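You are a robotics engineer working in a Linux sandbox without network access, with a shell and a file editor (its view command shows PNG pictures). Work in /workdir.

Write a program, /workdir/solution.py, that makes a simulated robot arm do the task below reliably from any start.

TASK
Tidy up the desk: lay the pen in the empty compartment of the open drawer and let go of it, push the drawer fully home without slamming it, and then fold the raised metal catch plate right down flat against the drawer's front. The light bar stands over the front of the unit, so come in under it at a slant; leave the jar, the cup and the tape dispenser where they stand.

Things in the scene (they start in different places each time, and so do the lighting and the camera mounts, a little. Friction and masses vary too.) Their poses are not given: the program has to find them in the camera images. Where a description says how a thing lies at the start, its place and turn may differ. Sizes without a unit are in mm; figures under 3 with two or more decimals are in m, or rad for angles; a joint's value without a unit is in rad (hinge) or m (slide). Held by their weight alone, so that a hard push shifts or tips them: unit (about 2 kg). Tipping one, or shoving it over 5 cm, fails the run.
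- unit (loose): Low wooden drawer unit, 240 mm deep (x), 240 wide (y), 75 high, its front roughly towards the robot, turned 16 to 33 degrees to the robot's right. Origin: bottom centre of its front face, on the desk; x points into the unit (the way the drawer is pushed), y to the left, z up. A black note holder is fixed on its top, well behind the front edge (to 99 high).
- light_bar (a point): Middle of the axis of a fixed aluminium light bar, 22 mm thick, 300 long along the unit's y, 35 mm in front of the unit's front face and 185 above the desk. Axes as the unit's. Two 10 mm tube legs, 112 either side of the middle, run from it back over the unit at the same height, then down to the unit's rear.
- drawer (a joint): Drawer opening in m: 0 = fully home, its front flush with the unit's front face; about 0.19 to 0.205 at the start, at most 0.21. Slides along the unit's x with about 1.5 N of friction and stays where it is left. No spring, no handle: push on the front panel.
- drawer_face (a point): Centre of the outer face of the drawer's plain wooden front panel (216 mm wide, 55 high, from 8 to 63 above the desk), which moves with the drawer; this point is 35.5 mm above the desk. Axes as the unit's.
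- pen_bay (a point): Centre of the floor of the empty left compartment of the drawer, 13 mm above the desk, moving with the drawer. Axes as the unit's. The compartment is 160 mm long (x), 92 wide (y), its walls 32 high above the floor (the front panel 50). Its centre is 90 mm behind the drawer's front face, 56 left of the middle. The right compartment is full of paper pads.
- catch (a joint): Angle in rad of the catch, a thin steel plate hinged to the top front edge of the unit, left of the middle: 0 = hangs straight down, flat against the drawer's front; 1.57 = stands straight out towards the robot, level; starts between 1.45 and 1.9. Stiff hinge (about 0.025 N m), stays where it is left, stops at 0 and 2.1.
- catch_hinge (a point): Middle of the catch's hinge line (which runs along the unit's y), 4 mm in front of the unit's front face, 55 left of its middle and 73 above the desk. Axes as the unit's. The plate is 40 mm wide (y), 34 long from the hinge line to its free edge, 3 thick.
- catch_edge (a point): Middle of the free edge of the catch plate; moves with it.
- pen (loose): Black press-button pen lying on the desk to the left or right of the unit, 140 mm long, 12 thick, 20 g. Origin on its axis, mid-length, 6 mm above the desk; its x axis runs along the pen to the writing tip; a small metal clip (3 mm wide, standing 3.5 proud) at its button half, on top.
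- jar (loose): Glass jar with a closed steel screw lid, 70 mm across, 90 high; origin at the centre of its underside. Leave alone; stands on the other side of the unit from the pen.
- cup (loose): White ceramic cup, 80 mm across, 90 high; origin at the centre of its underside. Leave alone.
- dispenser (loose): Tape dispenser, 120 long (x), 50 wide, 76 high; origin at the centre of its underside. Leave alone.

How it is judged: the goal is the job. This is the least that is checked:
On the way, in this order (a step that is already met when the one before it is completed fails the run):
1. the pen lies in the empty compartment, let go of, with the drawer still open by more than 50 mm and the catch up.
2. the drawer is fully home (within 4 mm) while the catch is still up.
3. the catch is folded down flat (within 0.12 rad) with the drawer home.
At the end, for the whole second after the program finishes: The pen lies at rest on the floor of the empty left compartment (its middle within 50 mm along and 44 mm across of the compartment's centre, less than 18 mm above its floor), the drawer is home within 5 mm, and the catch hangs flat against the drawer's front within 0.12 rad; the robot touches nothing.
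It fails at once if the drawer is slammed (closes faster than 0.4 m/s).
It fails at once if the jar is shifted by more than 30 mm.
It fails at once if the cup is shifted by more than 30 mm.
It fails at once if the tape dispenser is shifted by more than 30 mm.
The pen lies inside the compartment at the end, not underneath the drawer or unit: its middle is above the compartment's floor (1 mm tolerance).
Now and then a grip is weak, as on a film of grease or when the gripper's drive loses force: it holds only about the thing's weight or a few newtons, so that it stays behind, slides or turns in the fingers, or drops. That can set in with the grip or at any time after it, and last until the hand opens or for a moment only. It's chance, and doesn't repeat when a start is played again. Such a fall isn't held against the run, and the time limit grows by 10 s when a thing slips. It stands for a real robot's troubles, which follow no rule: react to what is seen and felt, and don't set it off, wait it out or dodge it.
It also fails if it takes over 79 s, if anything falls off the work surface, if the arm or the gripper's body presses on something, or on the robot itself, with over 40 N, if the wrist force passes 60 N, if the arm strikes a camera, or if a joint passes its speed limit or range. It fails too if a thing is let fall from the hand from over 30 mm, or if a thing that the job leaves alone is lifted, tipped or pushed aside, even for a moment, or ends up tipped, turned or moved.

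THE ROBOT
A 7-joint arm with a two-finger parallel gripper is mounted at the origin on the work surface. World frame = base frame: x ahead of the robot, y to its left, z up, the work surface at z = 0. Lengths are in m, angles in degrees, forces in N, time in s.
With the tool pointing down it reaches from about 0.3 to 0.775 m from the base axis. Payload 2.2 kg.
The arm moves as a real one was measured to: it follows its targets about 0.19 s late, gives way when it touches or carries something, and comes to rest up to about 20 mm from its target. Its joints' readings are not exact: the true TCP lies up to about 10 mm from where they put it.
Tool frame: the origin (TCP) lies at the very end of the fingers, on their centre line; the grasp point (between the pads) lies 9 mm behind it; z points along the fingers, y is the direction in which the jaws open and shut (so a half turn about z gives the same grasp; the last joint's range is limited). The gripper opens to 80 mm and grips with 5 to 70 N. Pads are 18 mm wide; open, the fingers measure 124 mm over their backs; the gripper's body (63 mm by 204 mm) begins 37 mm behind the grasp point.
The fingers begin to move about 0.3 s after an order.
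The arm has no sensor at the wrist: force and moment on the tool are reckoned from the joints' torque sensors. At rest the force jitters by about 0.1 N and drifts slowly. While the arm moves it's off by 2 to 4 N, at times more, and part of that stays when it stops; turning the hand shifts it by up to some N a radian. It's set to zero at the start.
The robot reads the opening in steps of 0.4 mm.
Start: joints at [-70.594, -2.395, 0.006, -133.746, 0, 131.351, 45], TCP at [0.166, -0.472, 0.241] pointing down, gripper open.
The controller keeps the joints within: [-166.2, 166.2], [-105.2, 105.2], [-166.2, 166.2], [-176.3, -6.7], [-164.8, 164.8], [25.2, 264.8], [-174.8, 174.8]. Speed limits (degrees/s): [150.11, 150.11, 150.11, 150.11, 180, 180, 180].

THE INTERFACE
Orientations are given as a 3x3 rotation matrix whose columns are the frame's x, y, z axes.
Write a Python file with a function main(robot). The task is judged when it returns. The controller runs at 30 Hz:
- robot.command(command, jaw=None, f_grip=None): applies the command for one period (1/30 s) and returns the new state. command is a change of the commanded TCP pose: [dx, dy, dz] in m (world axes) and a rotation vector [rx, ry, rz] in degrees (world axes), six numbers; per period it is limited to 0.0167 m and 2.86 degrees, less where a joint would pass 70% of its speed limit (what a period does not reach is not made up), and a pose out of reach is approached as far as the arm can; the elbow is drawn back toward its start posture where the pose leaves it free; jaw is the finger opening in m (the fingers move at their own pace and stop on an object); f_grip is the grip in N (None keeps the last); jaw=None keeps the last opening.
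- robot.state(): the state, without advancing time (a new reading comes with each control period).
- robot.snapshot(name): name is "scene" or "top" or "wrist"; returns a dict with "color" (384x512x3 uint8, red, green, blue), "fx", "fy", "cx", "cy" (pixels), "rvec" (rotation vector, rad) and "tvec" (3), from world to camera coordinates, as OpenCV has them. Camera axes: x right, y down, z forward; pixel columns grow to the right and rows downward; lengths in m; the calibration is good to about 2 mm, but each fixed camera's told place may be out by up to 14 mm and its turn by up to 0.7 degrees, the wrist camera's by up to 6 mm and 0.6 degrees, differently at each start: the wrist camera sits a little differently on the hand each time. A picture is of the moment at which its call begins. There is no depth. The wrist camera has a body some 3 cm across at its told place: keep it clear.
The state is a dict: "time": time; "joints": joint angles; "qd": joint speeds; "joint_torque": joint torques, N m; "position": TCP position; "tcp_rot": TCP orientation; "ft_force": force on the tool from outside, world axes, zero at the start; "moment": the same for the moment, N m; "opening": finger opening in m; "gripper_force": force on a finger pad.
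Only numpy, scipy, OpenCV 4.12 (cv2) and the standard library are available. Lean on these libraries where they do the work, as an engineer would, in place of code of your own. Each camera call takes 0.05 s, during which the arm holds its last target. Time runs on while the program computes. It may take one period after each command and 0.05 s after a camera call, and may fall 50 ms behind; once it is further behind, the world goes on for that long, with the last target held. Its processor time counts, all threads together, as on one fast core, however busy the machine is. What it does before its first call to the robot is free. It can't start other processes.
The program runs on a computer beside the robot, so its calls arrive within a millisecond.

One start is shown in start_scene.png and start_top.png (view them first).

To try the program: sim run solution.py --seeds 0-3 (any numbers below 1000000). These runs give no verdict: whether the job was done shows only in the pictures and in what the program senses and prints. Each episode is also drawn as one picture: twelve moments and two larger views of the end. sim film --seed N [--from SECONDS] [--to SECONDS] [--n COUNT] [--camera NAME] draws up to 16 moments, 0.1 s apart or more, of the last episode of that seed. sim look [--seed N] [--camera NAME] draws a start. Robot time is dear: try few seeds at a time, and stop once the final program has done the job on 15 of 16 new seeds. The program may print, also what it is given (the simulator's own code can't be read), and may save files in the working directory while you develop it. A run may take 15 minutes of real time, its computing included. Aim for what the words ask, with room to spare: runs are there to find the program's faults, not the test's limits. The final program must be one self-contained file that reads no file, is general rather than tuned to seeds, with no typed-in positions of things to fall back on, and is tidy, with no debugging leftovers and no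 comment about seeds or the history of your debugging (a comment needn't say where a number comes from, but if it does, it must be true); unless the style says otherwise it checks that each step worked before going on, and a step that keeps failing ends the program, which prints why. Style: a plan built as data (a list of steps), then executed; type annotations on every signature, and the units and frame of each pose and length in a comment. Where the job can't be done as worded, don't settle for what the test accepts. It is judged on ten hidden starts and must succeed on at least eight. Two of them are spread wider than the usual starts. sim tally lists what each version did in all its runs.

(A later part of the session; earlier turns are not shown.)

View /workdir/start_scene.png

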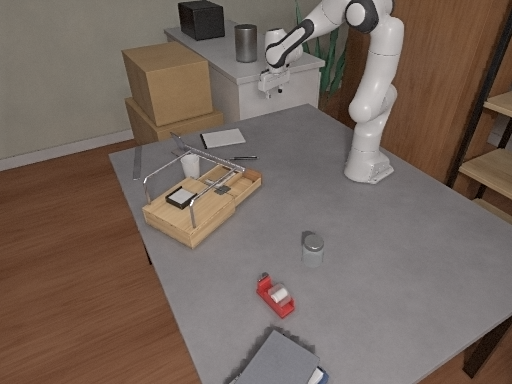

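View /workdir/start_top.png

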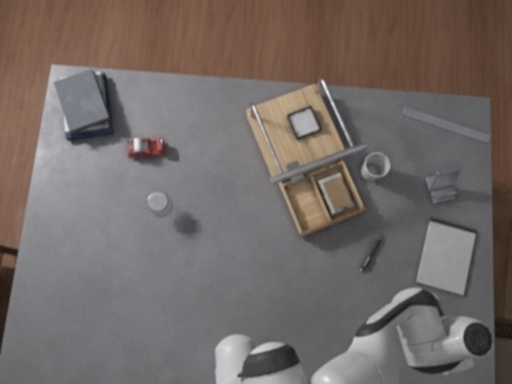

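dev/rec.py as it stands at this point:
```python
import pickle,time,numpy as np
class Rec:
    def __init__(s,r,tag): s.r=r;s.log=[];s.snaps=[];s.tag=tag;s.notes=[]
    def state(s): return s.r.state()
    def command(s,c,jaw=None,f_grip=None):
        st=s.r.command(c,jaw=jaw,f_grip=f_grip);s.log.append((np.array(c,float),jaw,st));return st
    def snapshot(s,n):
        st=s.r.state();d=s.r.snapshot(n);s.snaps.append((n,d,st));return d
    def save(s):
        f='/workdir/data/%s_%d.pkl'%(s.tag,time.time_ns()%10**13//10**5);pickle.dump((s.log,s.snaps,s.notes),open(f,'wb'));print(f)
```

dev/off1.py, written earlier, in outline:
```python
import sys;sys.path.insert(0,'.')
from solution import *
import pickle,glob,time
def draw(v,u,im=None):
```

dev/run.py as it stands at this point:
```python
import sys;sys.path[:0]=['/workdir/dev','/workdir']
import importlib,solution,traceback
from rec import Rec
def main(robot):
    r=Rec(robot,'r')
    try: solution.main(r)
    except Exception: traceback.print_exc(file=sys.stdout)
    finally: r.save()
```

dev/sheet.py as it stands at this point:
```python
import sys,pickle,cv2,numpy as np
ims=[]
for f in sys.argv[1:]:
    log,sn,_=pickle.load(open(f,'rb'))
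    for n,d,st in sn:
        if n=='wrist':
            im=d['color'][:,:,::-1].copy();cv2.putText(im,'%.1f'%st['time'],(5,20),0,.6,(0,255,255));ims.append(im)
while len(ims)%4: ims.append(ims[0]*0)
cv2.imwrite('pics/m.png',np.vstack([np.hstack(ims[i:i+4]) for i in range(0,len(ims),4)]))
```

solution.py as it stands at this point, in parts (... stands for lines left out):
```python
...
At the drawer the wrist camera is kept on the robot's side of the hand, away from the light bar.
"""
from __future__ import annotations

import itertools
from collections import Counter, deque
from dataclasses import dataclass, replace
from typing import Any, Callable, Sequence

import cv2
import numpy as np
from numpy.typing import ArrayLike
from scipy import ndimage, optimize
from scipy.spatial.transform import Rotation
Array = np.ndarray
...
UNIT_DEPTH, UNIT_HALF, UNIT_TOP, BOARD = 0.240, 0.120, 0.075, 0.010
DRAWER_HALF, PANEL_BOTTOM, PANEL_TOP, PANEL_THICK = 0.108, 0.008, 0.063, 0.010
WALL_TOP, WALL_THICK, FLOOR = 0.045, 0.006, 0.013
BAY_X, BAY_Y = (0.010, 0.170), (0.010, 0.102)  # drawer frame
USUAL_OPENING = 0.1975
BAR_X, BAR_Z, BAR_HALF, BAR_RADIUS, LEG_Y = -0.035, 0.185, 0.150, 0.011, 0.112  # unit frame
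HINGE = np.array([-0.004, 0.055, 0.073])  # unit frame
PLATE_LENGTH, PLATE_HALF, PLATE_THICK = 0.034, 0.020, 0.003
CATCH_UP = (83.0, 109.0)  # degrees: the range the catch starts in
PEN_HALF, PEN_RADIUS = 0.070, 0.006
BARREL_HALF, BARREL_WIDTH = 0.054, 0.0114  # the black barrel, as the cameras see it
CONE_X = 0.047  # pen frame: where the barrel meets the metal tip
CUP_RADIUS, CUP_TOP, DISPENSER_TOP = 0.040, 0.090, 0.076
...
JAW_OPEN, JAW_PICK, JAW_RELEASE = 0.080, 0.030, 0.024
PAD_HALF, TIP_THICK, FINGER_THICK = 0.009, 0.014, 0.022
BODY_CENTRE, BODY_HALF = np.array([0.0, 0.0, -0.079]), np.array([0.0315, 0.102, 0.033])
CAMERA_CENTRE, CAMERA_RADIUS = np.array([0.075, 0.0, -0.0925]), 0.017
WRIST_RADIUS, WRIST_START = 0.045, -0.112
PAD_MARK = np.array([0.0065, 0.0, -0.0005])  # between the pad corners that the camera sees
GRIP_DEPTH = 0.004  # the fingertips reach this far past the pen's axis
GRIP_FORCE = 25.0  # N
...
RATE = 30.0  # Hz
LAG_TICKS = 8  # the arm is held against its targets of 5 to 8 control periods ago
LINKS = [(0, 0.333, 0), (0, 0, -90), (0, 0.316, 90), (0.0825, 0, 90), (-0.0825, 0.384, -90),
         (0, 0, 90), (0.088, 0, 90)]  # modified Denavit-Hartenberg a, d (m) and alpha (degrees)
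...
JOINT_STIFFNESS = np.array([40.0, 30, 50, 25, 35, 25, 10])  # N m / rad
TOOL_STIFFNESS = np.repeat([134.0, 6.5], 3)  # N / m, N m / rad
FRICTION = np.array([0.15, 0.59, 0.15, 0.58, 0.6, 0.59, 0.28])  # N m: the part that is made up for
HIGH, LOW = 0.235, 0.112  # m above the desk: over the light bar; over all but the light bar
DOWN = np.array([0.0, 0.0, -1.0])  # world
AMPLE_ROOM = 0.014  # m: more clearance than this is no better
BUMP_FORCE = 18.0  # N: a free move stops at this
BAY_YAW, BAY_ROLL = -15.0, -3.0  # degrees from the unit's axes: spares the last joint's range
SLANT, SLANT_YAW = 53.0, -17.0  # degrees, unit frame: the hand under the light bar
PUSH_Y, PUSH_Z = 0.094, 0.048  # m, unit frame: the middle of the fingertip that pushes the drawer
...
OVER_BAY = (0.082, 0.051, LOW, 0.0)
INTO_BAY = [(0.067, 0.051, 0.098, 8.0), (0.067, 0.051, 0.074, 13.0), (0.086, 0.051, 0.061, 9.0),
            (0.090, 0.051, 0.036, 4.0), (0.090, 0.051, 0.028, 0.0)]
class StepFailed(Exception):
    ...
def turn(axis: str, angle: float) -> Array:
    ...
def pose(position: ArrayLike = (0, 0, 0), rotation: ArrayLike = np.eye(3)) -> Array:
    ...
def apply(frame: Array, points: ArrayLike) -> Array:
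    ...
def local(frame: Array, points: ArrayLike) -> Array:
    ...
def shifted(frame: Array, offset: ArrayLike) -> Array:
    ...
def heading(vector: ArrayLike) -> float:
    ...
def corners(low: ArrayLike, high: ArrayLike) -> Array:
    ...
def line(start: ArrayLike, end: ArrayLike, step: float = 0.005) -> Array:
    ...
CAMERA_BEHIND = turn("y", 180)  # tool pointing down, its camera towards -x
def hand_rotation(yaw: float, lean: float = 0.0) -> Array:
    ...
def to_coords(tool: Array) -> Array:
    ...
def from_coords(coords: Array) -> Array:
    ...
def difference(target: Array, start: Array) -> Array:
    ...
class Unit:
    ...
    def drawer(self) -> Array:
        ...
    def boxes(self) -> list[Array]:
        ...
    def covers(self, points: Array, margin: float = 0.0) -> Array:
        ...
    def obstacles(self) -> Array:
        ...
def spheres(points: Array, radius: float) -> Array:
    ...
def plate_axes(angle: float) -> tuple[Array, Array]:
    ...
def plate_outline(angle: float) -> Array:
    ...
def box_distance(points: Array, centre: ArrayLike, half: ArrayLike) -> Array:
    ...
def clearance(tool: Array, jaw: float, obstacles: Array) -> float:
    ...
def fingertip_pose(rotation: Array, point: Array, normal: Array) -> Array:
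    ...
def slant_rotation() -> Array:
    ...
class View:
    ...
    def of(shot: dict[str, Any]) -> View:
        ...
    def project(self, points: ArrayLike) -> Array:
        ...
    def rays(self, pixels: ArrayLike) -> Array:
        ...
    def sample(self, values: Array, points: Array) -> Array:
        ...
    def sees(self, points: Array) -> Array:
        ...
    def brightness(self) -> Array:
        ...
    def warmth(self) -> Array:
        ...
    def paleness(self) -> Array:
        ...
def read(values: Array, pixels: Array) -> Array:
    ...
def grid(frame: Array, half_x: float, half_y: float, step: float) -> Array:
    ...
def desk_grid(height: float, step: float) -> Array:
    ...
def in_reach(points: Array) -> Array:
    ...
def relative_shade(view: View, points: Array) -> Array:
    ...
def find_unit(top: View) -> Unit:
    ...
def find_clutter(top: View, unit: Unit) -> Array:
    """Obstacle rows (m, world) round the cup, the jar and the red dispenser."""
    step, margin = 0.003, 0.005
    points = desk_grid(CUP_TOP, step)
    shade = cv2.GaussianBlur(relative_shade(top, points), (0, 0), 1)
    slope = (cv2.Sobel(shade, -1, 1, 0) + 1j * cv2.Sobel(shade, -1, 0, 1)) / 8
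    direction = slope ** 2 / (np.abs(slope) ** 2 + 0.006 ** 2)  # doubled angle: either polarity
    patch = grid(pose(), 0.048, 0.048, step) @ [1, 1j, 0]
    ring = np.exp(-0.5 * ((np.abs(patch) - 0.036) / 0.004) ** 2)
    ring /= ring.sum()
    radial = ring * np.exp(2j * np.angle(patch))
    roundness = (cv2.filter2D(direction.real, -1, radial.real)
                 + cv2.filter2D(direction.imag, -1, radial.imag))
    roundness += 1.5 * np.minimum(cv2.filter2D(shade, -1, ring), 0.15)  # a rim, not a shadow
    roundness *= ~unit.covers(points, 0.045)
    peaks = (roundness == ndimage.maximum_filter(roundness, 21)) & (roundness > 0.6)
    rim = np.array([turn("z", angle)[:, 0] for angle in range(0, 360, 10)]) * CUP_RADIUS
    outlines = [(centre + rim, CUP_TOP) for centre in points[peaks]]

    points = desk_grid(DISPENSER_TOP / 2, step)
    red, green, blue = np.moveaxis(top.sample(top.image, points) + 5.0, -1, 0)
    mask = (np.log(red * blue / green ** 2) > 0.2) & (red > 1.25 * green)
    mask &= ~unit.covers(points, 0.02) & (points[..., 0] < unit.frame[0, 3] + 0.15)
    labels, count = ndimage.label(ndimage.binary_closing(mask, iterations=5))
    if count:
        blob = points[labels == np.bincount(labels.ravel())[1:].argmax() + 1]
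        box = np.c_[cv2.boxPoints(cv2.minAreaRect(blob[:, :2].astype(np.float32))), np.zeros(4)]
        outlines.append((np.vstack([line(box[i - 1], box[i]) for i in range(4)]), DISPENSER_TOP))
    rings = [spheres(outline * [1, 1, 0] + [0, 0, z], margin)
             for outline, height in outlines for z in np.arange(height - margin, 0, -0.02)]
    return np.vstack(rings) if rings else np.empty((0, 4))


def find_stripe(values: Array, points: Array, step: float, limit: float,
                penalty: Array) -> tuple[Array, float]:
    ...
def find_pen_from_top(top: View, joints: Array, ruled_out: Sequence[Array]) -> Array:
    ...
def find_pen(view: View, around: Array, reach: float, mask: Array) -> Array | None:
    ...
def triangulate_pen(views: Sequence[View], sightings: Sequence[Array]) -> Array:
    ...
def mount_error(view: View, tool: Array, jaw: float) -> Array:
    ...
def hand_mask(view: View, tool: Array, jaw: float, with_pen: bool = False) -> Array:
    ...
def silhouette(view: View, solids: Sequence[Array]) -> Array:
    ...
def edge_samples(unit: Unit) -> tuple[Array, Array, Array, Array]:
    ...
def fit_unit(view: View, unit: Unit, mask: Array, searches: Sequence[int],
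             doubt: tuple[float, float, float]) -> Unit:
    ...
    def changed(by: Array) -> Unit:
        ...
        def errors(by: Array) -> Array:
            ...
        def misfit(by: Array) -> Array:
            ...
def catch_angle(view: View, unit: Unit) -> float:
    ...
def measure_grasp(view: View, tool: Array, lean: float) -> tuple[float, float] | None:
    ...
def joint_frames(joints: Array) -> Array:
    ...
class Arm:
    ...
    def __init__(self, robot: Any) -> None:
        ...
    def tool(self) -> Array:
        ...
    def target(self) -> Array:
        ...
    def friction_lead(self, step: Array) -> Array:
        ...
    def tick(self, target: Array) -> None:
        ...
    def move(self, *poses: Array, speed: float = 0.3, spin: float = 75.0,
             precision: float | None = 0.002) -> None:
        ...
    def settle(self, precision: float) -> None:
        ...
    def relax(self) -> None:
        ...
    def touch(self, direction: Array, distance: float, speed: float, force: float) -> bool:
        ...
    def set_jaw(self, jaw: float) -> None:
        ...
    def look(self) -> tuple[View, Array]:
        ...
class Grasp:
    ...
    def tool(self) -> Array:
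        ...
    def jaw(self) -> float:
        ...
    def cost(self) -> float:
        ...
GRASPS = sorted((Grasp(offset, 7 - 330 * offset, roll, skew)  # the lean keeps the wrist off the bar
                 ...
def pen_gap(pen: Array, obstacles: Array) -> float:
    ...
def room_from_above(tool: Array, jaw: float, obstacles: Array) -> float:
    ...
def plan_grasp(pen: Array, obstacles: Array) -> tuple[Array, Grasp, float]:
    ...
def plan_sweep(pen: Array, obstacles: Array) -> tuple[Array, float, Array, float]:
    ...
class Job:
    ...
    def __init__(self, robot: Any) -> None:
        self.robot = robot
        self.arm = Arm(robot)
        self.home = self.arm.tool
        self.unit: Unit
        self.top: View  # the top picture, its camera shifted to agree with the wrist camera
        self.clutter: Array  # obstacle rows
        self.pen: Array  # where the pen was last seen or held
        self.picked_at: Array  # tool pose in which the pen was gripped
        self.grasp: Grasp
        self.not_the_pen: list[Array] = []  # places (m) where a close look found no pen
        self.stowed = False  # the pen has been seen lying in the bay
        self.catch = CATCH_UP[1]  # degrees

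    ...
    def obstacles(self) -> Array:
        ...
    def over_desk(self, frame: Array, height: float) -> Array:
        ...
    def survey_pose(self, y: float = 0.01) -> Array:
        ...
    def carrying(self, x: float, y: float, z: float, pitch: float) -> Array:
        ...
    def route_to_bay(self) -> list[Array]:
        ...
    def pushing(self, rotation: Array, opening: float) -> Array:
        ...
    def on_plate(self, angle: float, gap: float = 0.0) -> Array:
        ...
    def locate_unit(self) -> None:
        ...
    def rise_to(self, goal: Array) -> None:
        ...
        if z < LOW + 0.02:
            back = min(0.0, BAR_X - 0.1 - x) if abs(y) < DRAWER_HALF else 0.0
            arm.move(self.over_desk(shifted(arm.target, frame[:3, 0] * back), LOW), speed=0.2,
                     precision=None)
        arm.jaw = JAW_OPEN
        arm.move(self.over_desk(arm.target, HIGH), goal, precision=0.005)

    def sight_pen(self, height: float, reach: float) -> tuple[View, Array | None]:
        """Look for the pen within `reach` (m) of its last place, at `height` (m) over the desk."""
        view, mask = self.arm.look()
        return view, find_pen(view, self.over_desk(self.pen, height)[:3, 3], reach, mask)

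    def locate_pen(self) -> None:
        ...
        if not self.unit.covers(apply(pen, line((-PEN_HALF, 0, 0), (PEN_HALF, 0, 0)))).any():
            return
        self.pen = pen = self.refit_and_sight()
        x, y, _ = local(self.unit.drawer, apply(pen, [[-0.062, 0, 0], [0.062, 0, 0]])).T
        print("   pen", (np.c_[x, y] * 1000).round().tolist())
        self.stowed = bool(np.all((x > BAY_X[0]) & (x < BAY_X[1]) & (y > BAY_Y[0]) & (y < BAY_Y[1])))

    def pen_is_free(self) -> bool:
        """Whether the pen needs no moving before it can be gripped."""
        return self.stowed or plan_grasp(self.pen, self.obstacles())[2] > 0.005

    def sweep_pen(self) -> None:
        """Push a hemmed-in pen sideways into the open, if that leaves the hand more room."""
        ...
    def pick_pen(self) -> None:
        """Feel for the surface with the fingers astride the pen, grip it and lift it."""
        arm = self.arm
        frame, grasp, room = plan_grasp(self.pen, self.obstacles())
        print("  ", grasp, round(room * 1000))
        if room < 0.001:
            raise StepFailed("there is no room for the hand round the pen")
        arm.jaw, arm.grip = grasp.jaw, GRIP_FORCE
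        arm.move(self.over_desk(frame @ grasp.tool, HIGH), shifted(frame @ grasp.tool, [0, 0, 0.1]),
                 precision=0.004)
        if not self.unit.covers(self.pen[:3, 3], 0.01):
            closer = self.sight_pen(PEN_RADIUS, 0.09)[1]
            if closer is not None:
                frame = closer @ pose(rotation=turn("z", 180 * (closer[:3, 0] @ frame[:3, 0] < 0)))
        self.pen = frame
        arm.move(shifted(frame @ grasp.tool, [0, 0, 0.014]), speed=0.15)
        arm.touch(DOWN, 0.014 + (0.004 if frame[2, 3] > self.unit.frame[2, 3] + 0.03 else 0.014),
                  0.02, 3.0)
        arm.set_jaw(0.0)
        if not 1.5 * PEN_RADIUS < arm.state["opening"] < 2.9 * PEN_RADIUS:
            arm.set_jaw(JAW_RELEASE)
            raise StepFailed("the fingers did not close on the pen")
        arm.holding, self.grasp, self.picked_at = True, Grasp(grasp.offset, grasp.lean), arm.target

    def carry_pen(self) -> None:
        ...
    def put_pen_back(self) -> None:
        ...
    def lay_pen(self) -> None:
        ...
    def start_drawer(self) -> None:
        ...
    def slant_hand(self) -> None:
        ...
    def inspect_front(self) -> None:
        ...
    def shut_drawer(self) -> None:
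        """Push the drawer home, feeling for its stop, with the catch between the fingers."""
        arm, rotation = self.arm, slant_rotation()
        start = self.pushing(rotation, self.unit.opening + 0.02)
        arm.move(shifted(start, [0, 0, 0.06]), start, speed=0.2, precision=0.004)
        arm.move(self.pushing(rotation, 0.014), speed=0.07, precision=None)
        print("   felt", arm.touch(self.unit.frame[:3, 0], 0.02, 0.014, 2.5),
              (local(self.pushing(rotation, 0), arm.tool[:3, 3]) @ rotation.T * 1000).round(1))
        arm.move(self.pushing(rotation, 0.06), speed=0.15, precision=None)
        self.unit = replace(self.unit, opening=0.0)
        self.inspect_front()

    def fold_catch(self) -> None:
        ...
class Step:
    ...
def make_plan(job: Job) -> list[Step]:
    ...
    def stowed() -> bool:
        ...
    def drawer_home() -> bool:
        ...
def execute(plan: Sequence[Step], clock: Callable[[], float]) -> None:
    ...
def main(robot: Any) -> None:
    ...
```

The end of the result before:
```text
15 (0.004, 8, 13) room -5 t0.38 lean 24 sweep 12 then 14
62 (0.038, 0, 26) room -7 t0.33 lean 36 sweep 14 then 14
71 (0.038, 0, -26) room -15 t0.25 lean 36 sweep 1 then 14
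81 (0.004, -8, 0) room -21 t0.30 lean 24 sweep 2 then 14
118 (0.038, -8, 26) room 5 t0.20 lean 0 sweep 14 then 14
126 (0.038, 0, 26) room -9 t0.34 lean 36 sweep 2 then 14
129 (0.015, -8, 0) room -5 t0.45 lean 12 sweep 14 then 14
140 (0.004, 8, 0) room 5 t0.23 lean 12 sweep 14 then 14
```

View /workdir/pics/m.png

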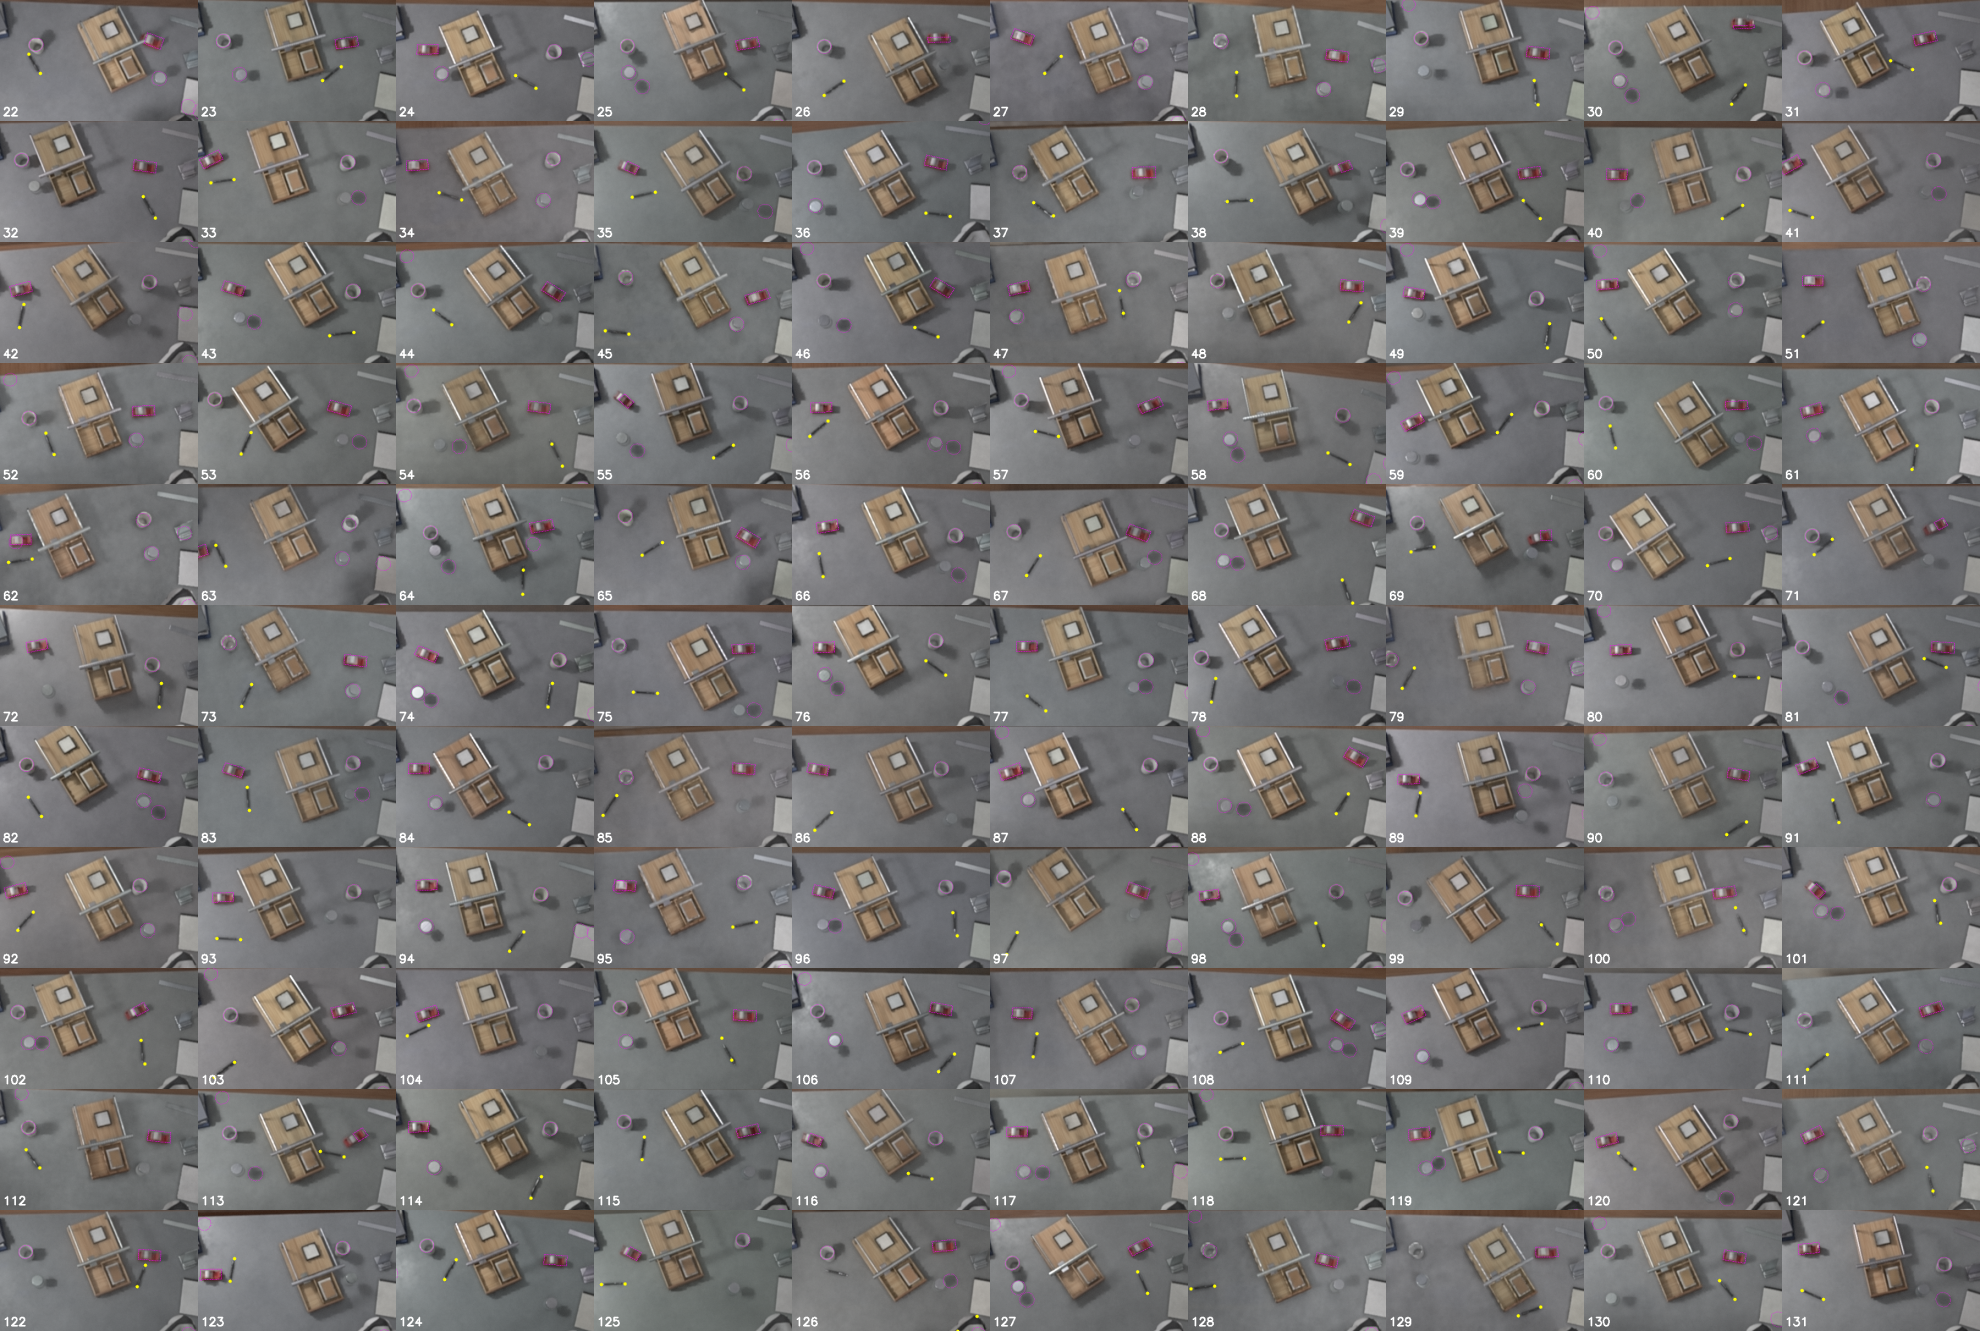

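```bash
cd /workdir; python3 - <<'E'
s=open('solution.py').read()
def rep(a,b):
    global s
    assert s.count(a)==1,(s.count(a),a)
    s=s.replace(a,b)
rep('''    roundness += 1.5 * np.minimum(cv2.filter2D(shade, -1, ring), 0.15)  # a rim, not a shadow
    roundness *= ~unit.covers(points, 0.045)
    peaks = (roundness == ndimage.maximum_filter(roundness, 21)) & (roundness > 0.6)
''','''    rim_shade = cv2.filter2D(cv2.dilate(shade, np.ones((3, 3))), -1, ring)  # a shadow's is dark
    roundness += 2 * np.minimum(rim_shade, 0.15)
    roundness *= (rim_shade > 0) & ~unit.covers(points, 0.045)
    peaks = (roundness == ndimage.maximum_filter(roundness, 21)) & (roundness > 0.68)
''')
a=s.index("    def sight_pen");b=s.index("    def pen_is_free")
s=s[:a]+'''    def pen_on_unit(self) -> bool:
        """Whether some of the pen, as last known, is over the unit or its drawer."""
        return bool(self.unit.covers(apply(self.pen, line((-0.06, 0, 0), (0.06, 0, 0)))).any())

    def locate_pen(self) -> None:
        """Measure the pen's pose from above, and note whether it lies in the bay."""
        if self.arm.holding:
            self.put_pen_back()
        if not self.pen_on_unit():
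            self.locate_pen_on_desk()
        if self.pen_on_unit():
            self.locate_pen_on_unit()

    def lose_pen(self) -> NoReturn:
        """Fail the step for want of a pen, having asked the top camera where to look next."""
        self.not_the_pen.append(self.pen[:3, 3])
        self.arm.move(self.home, precision=0.01)
        top = replace(self.top, image=self.robot.snapshot("top")["color"])
        self.pen = find_pen_from_top(top, self.arm.state["joints"], self.not_the_pen)
        self.seen_from_top = True
        raise StepFailed("the pen is not where it was expected")

    def locate_pen_on_desk(self) -> None:
        """Look down on the pen's last known place, with the hand turned ready to grip it."""
        frame, grasp, _ = plan_grasp(self.pen, self.obstacles())
        self.rise_to(self.over_desk(frame @ Grasp(0.02, 0, skew=grasp.skew).tool, HIGH))
        view, mask = self.arm.look()
        pen = find_pen(view, self.over_desk(self.pen, PEN_RADIUS)[:3, 3], 0.18, mask)
        if pen is None:
            self.lose_pen()
        miss = pen[:3, 1] @ (pen - self.pen)[:3, 3]  # m, across the pen
        if self.seen_from_top and abs(miss) < 0.025:  # the things near by are as far out
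            self.clutter[:, :3] += pen[:3, 1] * miss
        self.pen, self.seen_from_top, self.not_the_pen = pen, False, []

    def sight_pen_on_unit(self, y: float) -> tuple[View, Array]:
        """Look down from `y` (m); the view and the pen, taken to be at floor level (drawer frame)."""
        self.rise_to(self.survey_pose(y))
        view, mask = self.arm.look()
        self.unit = fit_unit(view, self.unit, mask, (20, 10, 6, 4, 3), (0.006, 0.004, 0.003))
        view = replace(view, frame=np.linalg.inv(self.unit.drawer) @ view.frame)
        around = [*local(self.unit.drawer, self.pen[:3, 3])[:2], FLOOR + PEN_RADIUS]
        pen = find_pen(view, np.array(around), 0.16, mask)
        if pen is None:
            self.lose_pen()
        return view, pen

    def locate_pen_on_unit(self) -> None:
        """See whether the pen lies in the bay; if not, take a second view for its height."""
        y = np.clip(local(self.unit.drawer, self.pen[:3, 3])[1], -0.03, 0.03)
        view, pen = self.sight_pen_on_unit(y)
        ends = apply(pen, [[-0.064, 0, 0], [0.064, 0, 0]])[:, :2]
        print("   pen", (ends * 1000).round().tolist())
        low, high = np.transpose([BAY_X, BAY_Y])
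        self.stowed = bool(np.all((ends > low) & (ends < high)))  # an end on a wall shows outside
        if not self.stowed:
            second_view, second = self.sight_pen_on_unit(y - np.copysign(0.08, y))
            pen = triangulate_pen([view, second_view], [pen, second])
        self.pen = self.unit.drawer @ pen
        if not self.pen_on_unit():
            self.locate_pen_on_desk()

'''+s[b:]
rep('''        if not self.unit.covers(self.pen[:3, 3], 0.01):
            closer = self.sight_pen(PEN_RADIUS, 0.09)[1]
''','''        raised = self.pen_on_unit()  # then there may be nothing under it to feel
        if not raised:
            view, mask = arm.look()
            closer = find_pen(view, self.pen[:3, 3], 0.09, mask)
''')
rep('''        arm.touch(DOWN, 0.014 + (0.004 if frame[2, 3] > self.unit.frame[2, 3] + 0.03 else 0.014),
                  0.02, 3.0)
''','''        arm.touch(DOWN, 0.018 if raised else 0.03, 0.02, 3.0)
''')
rep("        self.stowed = False ","        self.seen_from_top = True  # the pen's pose comes from the top camera\n        self.stowed = False ")
rep("Any, Callable, Sequence","Any, Callable, NoReturn, Sequence")
rep('''        arm.move(self.pushing(rotation, 0.014), speed=0.07, precision=None)
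        print("   felt", arm.touch(self.unit.frame[:3, 0], 0.02, 0.014, 2.5),''','''        arm.move(self.pushing(rotation, 0.016), speed=0.07, precision=None)
        print("   felt", arm.touch(self.unit.frame[:3, 0], 0.02, 0.014, 2.2),''')
open('solution.py','w').write(s)
E
cat > dev/run.py <<'E'
import sys;sys.path[:0]=['/workdir/dev','/workdir']
import solution,traceback,numpy as np
from rec import Rec
def main(robot):
    r=Rec(robot,'r');tick=solution.Arm.tick;fit=solution.fit_unit
    def t(a,T):
        try: tick(a,T)
        finally: r.notes.append(('t',a.state['time'],a.error.copy(),T))
    def f(v,u,*k):
        o=fit(v,u,*k);r.notes.append(('f',r.state()['time'],v.frame,u.frame,u.opening,o.frame,o.opening,k[1:]));return o
    solution.Arm.tick=t;solution.fit_unit=f
    try: solution.main(r)
    except Exception: traceback.print_exc(file=sys.stdout)
    finally: r.save()
E
cat > dev/rep.py <<'E'
import sys;sys.path[:0]=['.','dev']
from solution import *
from off1 import draw,desc
import pickle
ims=[];plots=[]
for f in sys.argv[1:]:
    log,sn,notes=pickle.load(open(f,'rb'));print(f)
    for n in notes:
        if n[0]!='f':continue
        u=Unit(n[5],n[6]);print('  %.1f'%n[1],*desc(u))
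        k,d,st=[s for s in sn if s[2]['time']<=n[1]][-1]
        if k=='wrist':
            v=replace(View.of(d),frame=n[2]);im=draw(v,u);ims.append(cv2.resize(im,(640,480),interpolation=cv2.INTER_AREA))
    t=np.array([n[1] for n in notes if n[0]=='t']);E=np.array([n[2] for n in notes if n[0]=='t'])
    im=np.full((260,1920,3),255,np.uint8);F=np.array([l[2]['ft_force'] for l in log]);tf=np.array([l[2]['time'] for l in log]);Z=np.array([l[2]['position'][2] for l in log]);S=1920/max(60,t[-1])
    for y in (-5,0,5): cv2.line(im,(0,70-y*6),(1920,70-y*6),(200,200,200));cv2.line(im,(0,200-y*6),(1920,200-y*6),(200,200,200))
    for k in range(0,90,5): cv2.putText(im,str(k),(int(k*S),255),0,.4,(0,0,0))
    for j,c in enumerate([(0,0,255),(0,160,0),(255,0,0)]):
        cv2.polylines(im,[np.c_[t*S,70-E[:,j]*6e3].astype(np.int32)],False,c);cv2.polylines(im,[np.c_[tf*S,200-F[:,j]*6].astype(np.int32)],False,c)
    cv2.polylines(im,[np.c_[tf*S,135-Z*500].astype(np.int32)],False,(0,0,0));plots.append(im)
while len(ims)%3: ims.append(ims[0]*0)
cv2.imwrite('pics/m.png',np.vstack([np.hstack(ims[i:i+3]) for i in range(0,len(ims),3)]));cv2.imwrite('pics/p.png',np.vstack(plots))
E
rm data/r_*; sim run dev/run.py --seeds 4-5; python3 dev/rep.py data/r_*
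```

View /workdir/pics/m.png

View /workdir/pics/p.png

```text
seed 4: ran (66.7 s, 1.57 s of it while the program computed)
  peaks (forces smoothed over 0.04 s; joint_speed as a share of its limit): {'wrist_N': 9.78, 'joint_speed': 0.68}
  printed:
      5.1 s  done: find the unit
      8.3 s  done: find the pen
       Grasp(offset=0.015, lean=2.05, roll=-8, skew=13) 6
     16.4 s  done: grip the pen
       held (np.float64(0.021832077300134853), 2.05)
       room 8.8
     20.6 s  done: carry the pen
     25.9 s  done: lay the pen in the bay
       pen [[143.0, 35.0], [20.0, 68.0]]
     28.9 s  done: see the pen lie in the bay
     34.8 s  done: push the drawer half way
     37.9 s  done: slant the hand
      drawer open 109.8 mm, catch at 93 degrees
     39.5 s  done: see the catch stand up
       felt False [ 3.7  0.3 -0.7]
      drawer open 2.0 mm, catch at 89 degrees
     47.3 s  done: push the drawer home
       felt True [-1.5 -0.4  2. ]
      drawer open 2.0 mm, catch at 13 degrees
     53.9 s  failed: fold the catch: what is seen afterwards is not as it should be
       felt True [-1.8  0.3  3.4]
      drawer open 2.0 mm, catch at 12 degrees
     59.6 s  failed: fold the catch: what is seen afterwards is not as it should be
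       felt True [-1.7  0.5  3.6]
      drawer open 2.1 mm, catch at 12 degrees
     65.3 s  failed: fold the catch: what is seen afterwards is not as it should be
    Giving up: 'fold the catch' has failed 3 times.
    /workdir/data/r_72232141.pkl
seed 5: ran (57.93 s, 1.67 s of it while the program computed)
  peaks (forces smoothed over 0.04 s; joint_speed as a share of its limit): {'wrist_N': 9.28, 'joint_speed': 0.71}
  printed:
      4.9 s  done: find the unit
      6.8 s  done: find the pen
       Grasp(offset=0.004, lean=5.68, roll=0, skew=0) 14
     12.2 s  done: grip the pen
       lean seen -34.5 planned 5.7
       held (np.float64(0.0076230258633240774), -34.48399278822144)
       room -11.0
     16.4 s  failed: carry the pen: the pen has shifted too far in the fingers
     29.3 s  failed: find the pen: the top camera does not see the pen
     38.4 s  failed: find the pen: the top camera does not see the pen
     47.5 s  failed: find the pen: the top camera does not see the pen
     56.6 s  failed: find the pen: the top camera does not see the pen
    Giving up: 'find the pen' has failed 4 times.
    /workdir/data/r_72156756.pkl
seed 4 drawn, picture: /workdir/pics/film_8_4.png
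seed 5 drawn, picture: /workdir/pics/film_8_5.png
2 run
data/r_72156756.pkl
  0.6 [660.9 -36.8  -0. ] [20.7  0.  -0. ] 197.5
  4.5 [668.9 -43.8   8.5] [19.1  0.3 -1.1] 197.4
  16.4 [666.  -35.3   8.8] [19.6  0.2 -1.1] 197.1
data/r_72232141.pkl
  0.6 [611.9 104.8  -0. ] [16.8  0.  -0. ] 198.2
  4.7 [625.2  96.1   6.4] [15.8  1.4 -0.7] 194.9
  20.6 [623.6 103.5   6.9] [16.1  0.6 -0.8] 195.3
  28.8 [625.9  97.1   8. ] [16.   0.2 -1.1] 193.8
  39.5 [626.2 119.1   6.7] [15.2 -0.4 -0.2] 109.8
  47.3 [632.8 120.7   7.6] [14.6 -1.1  0.5] 2.0
  53.9 [634.  121.    7.9] [14.6 -1.5  0.6] 2.0
  59.6 [634.1 121.1   7.8] [14.6 -1.7  0.7] 2.0
  65.3 [634.2 121.2   7.8] [14.6 -1.7  0.7] 2.1
```

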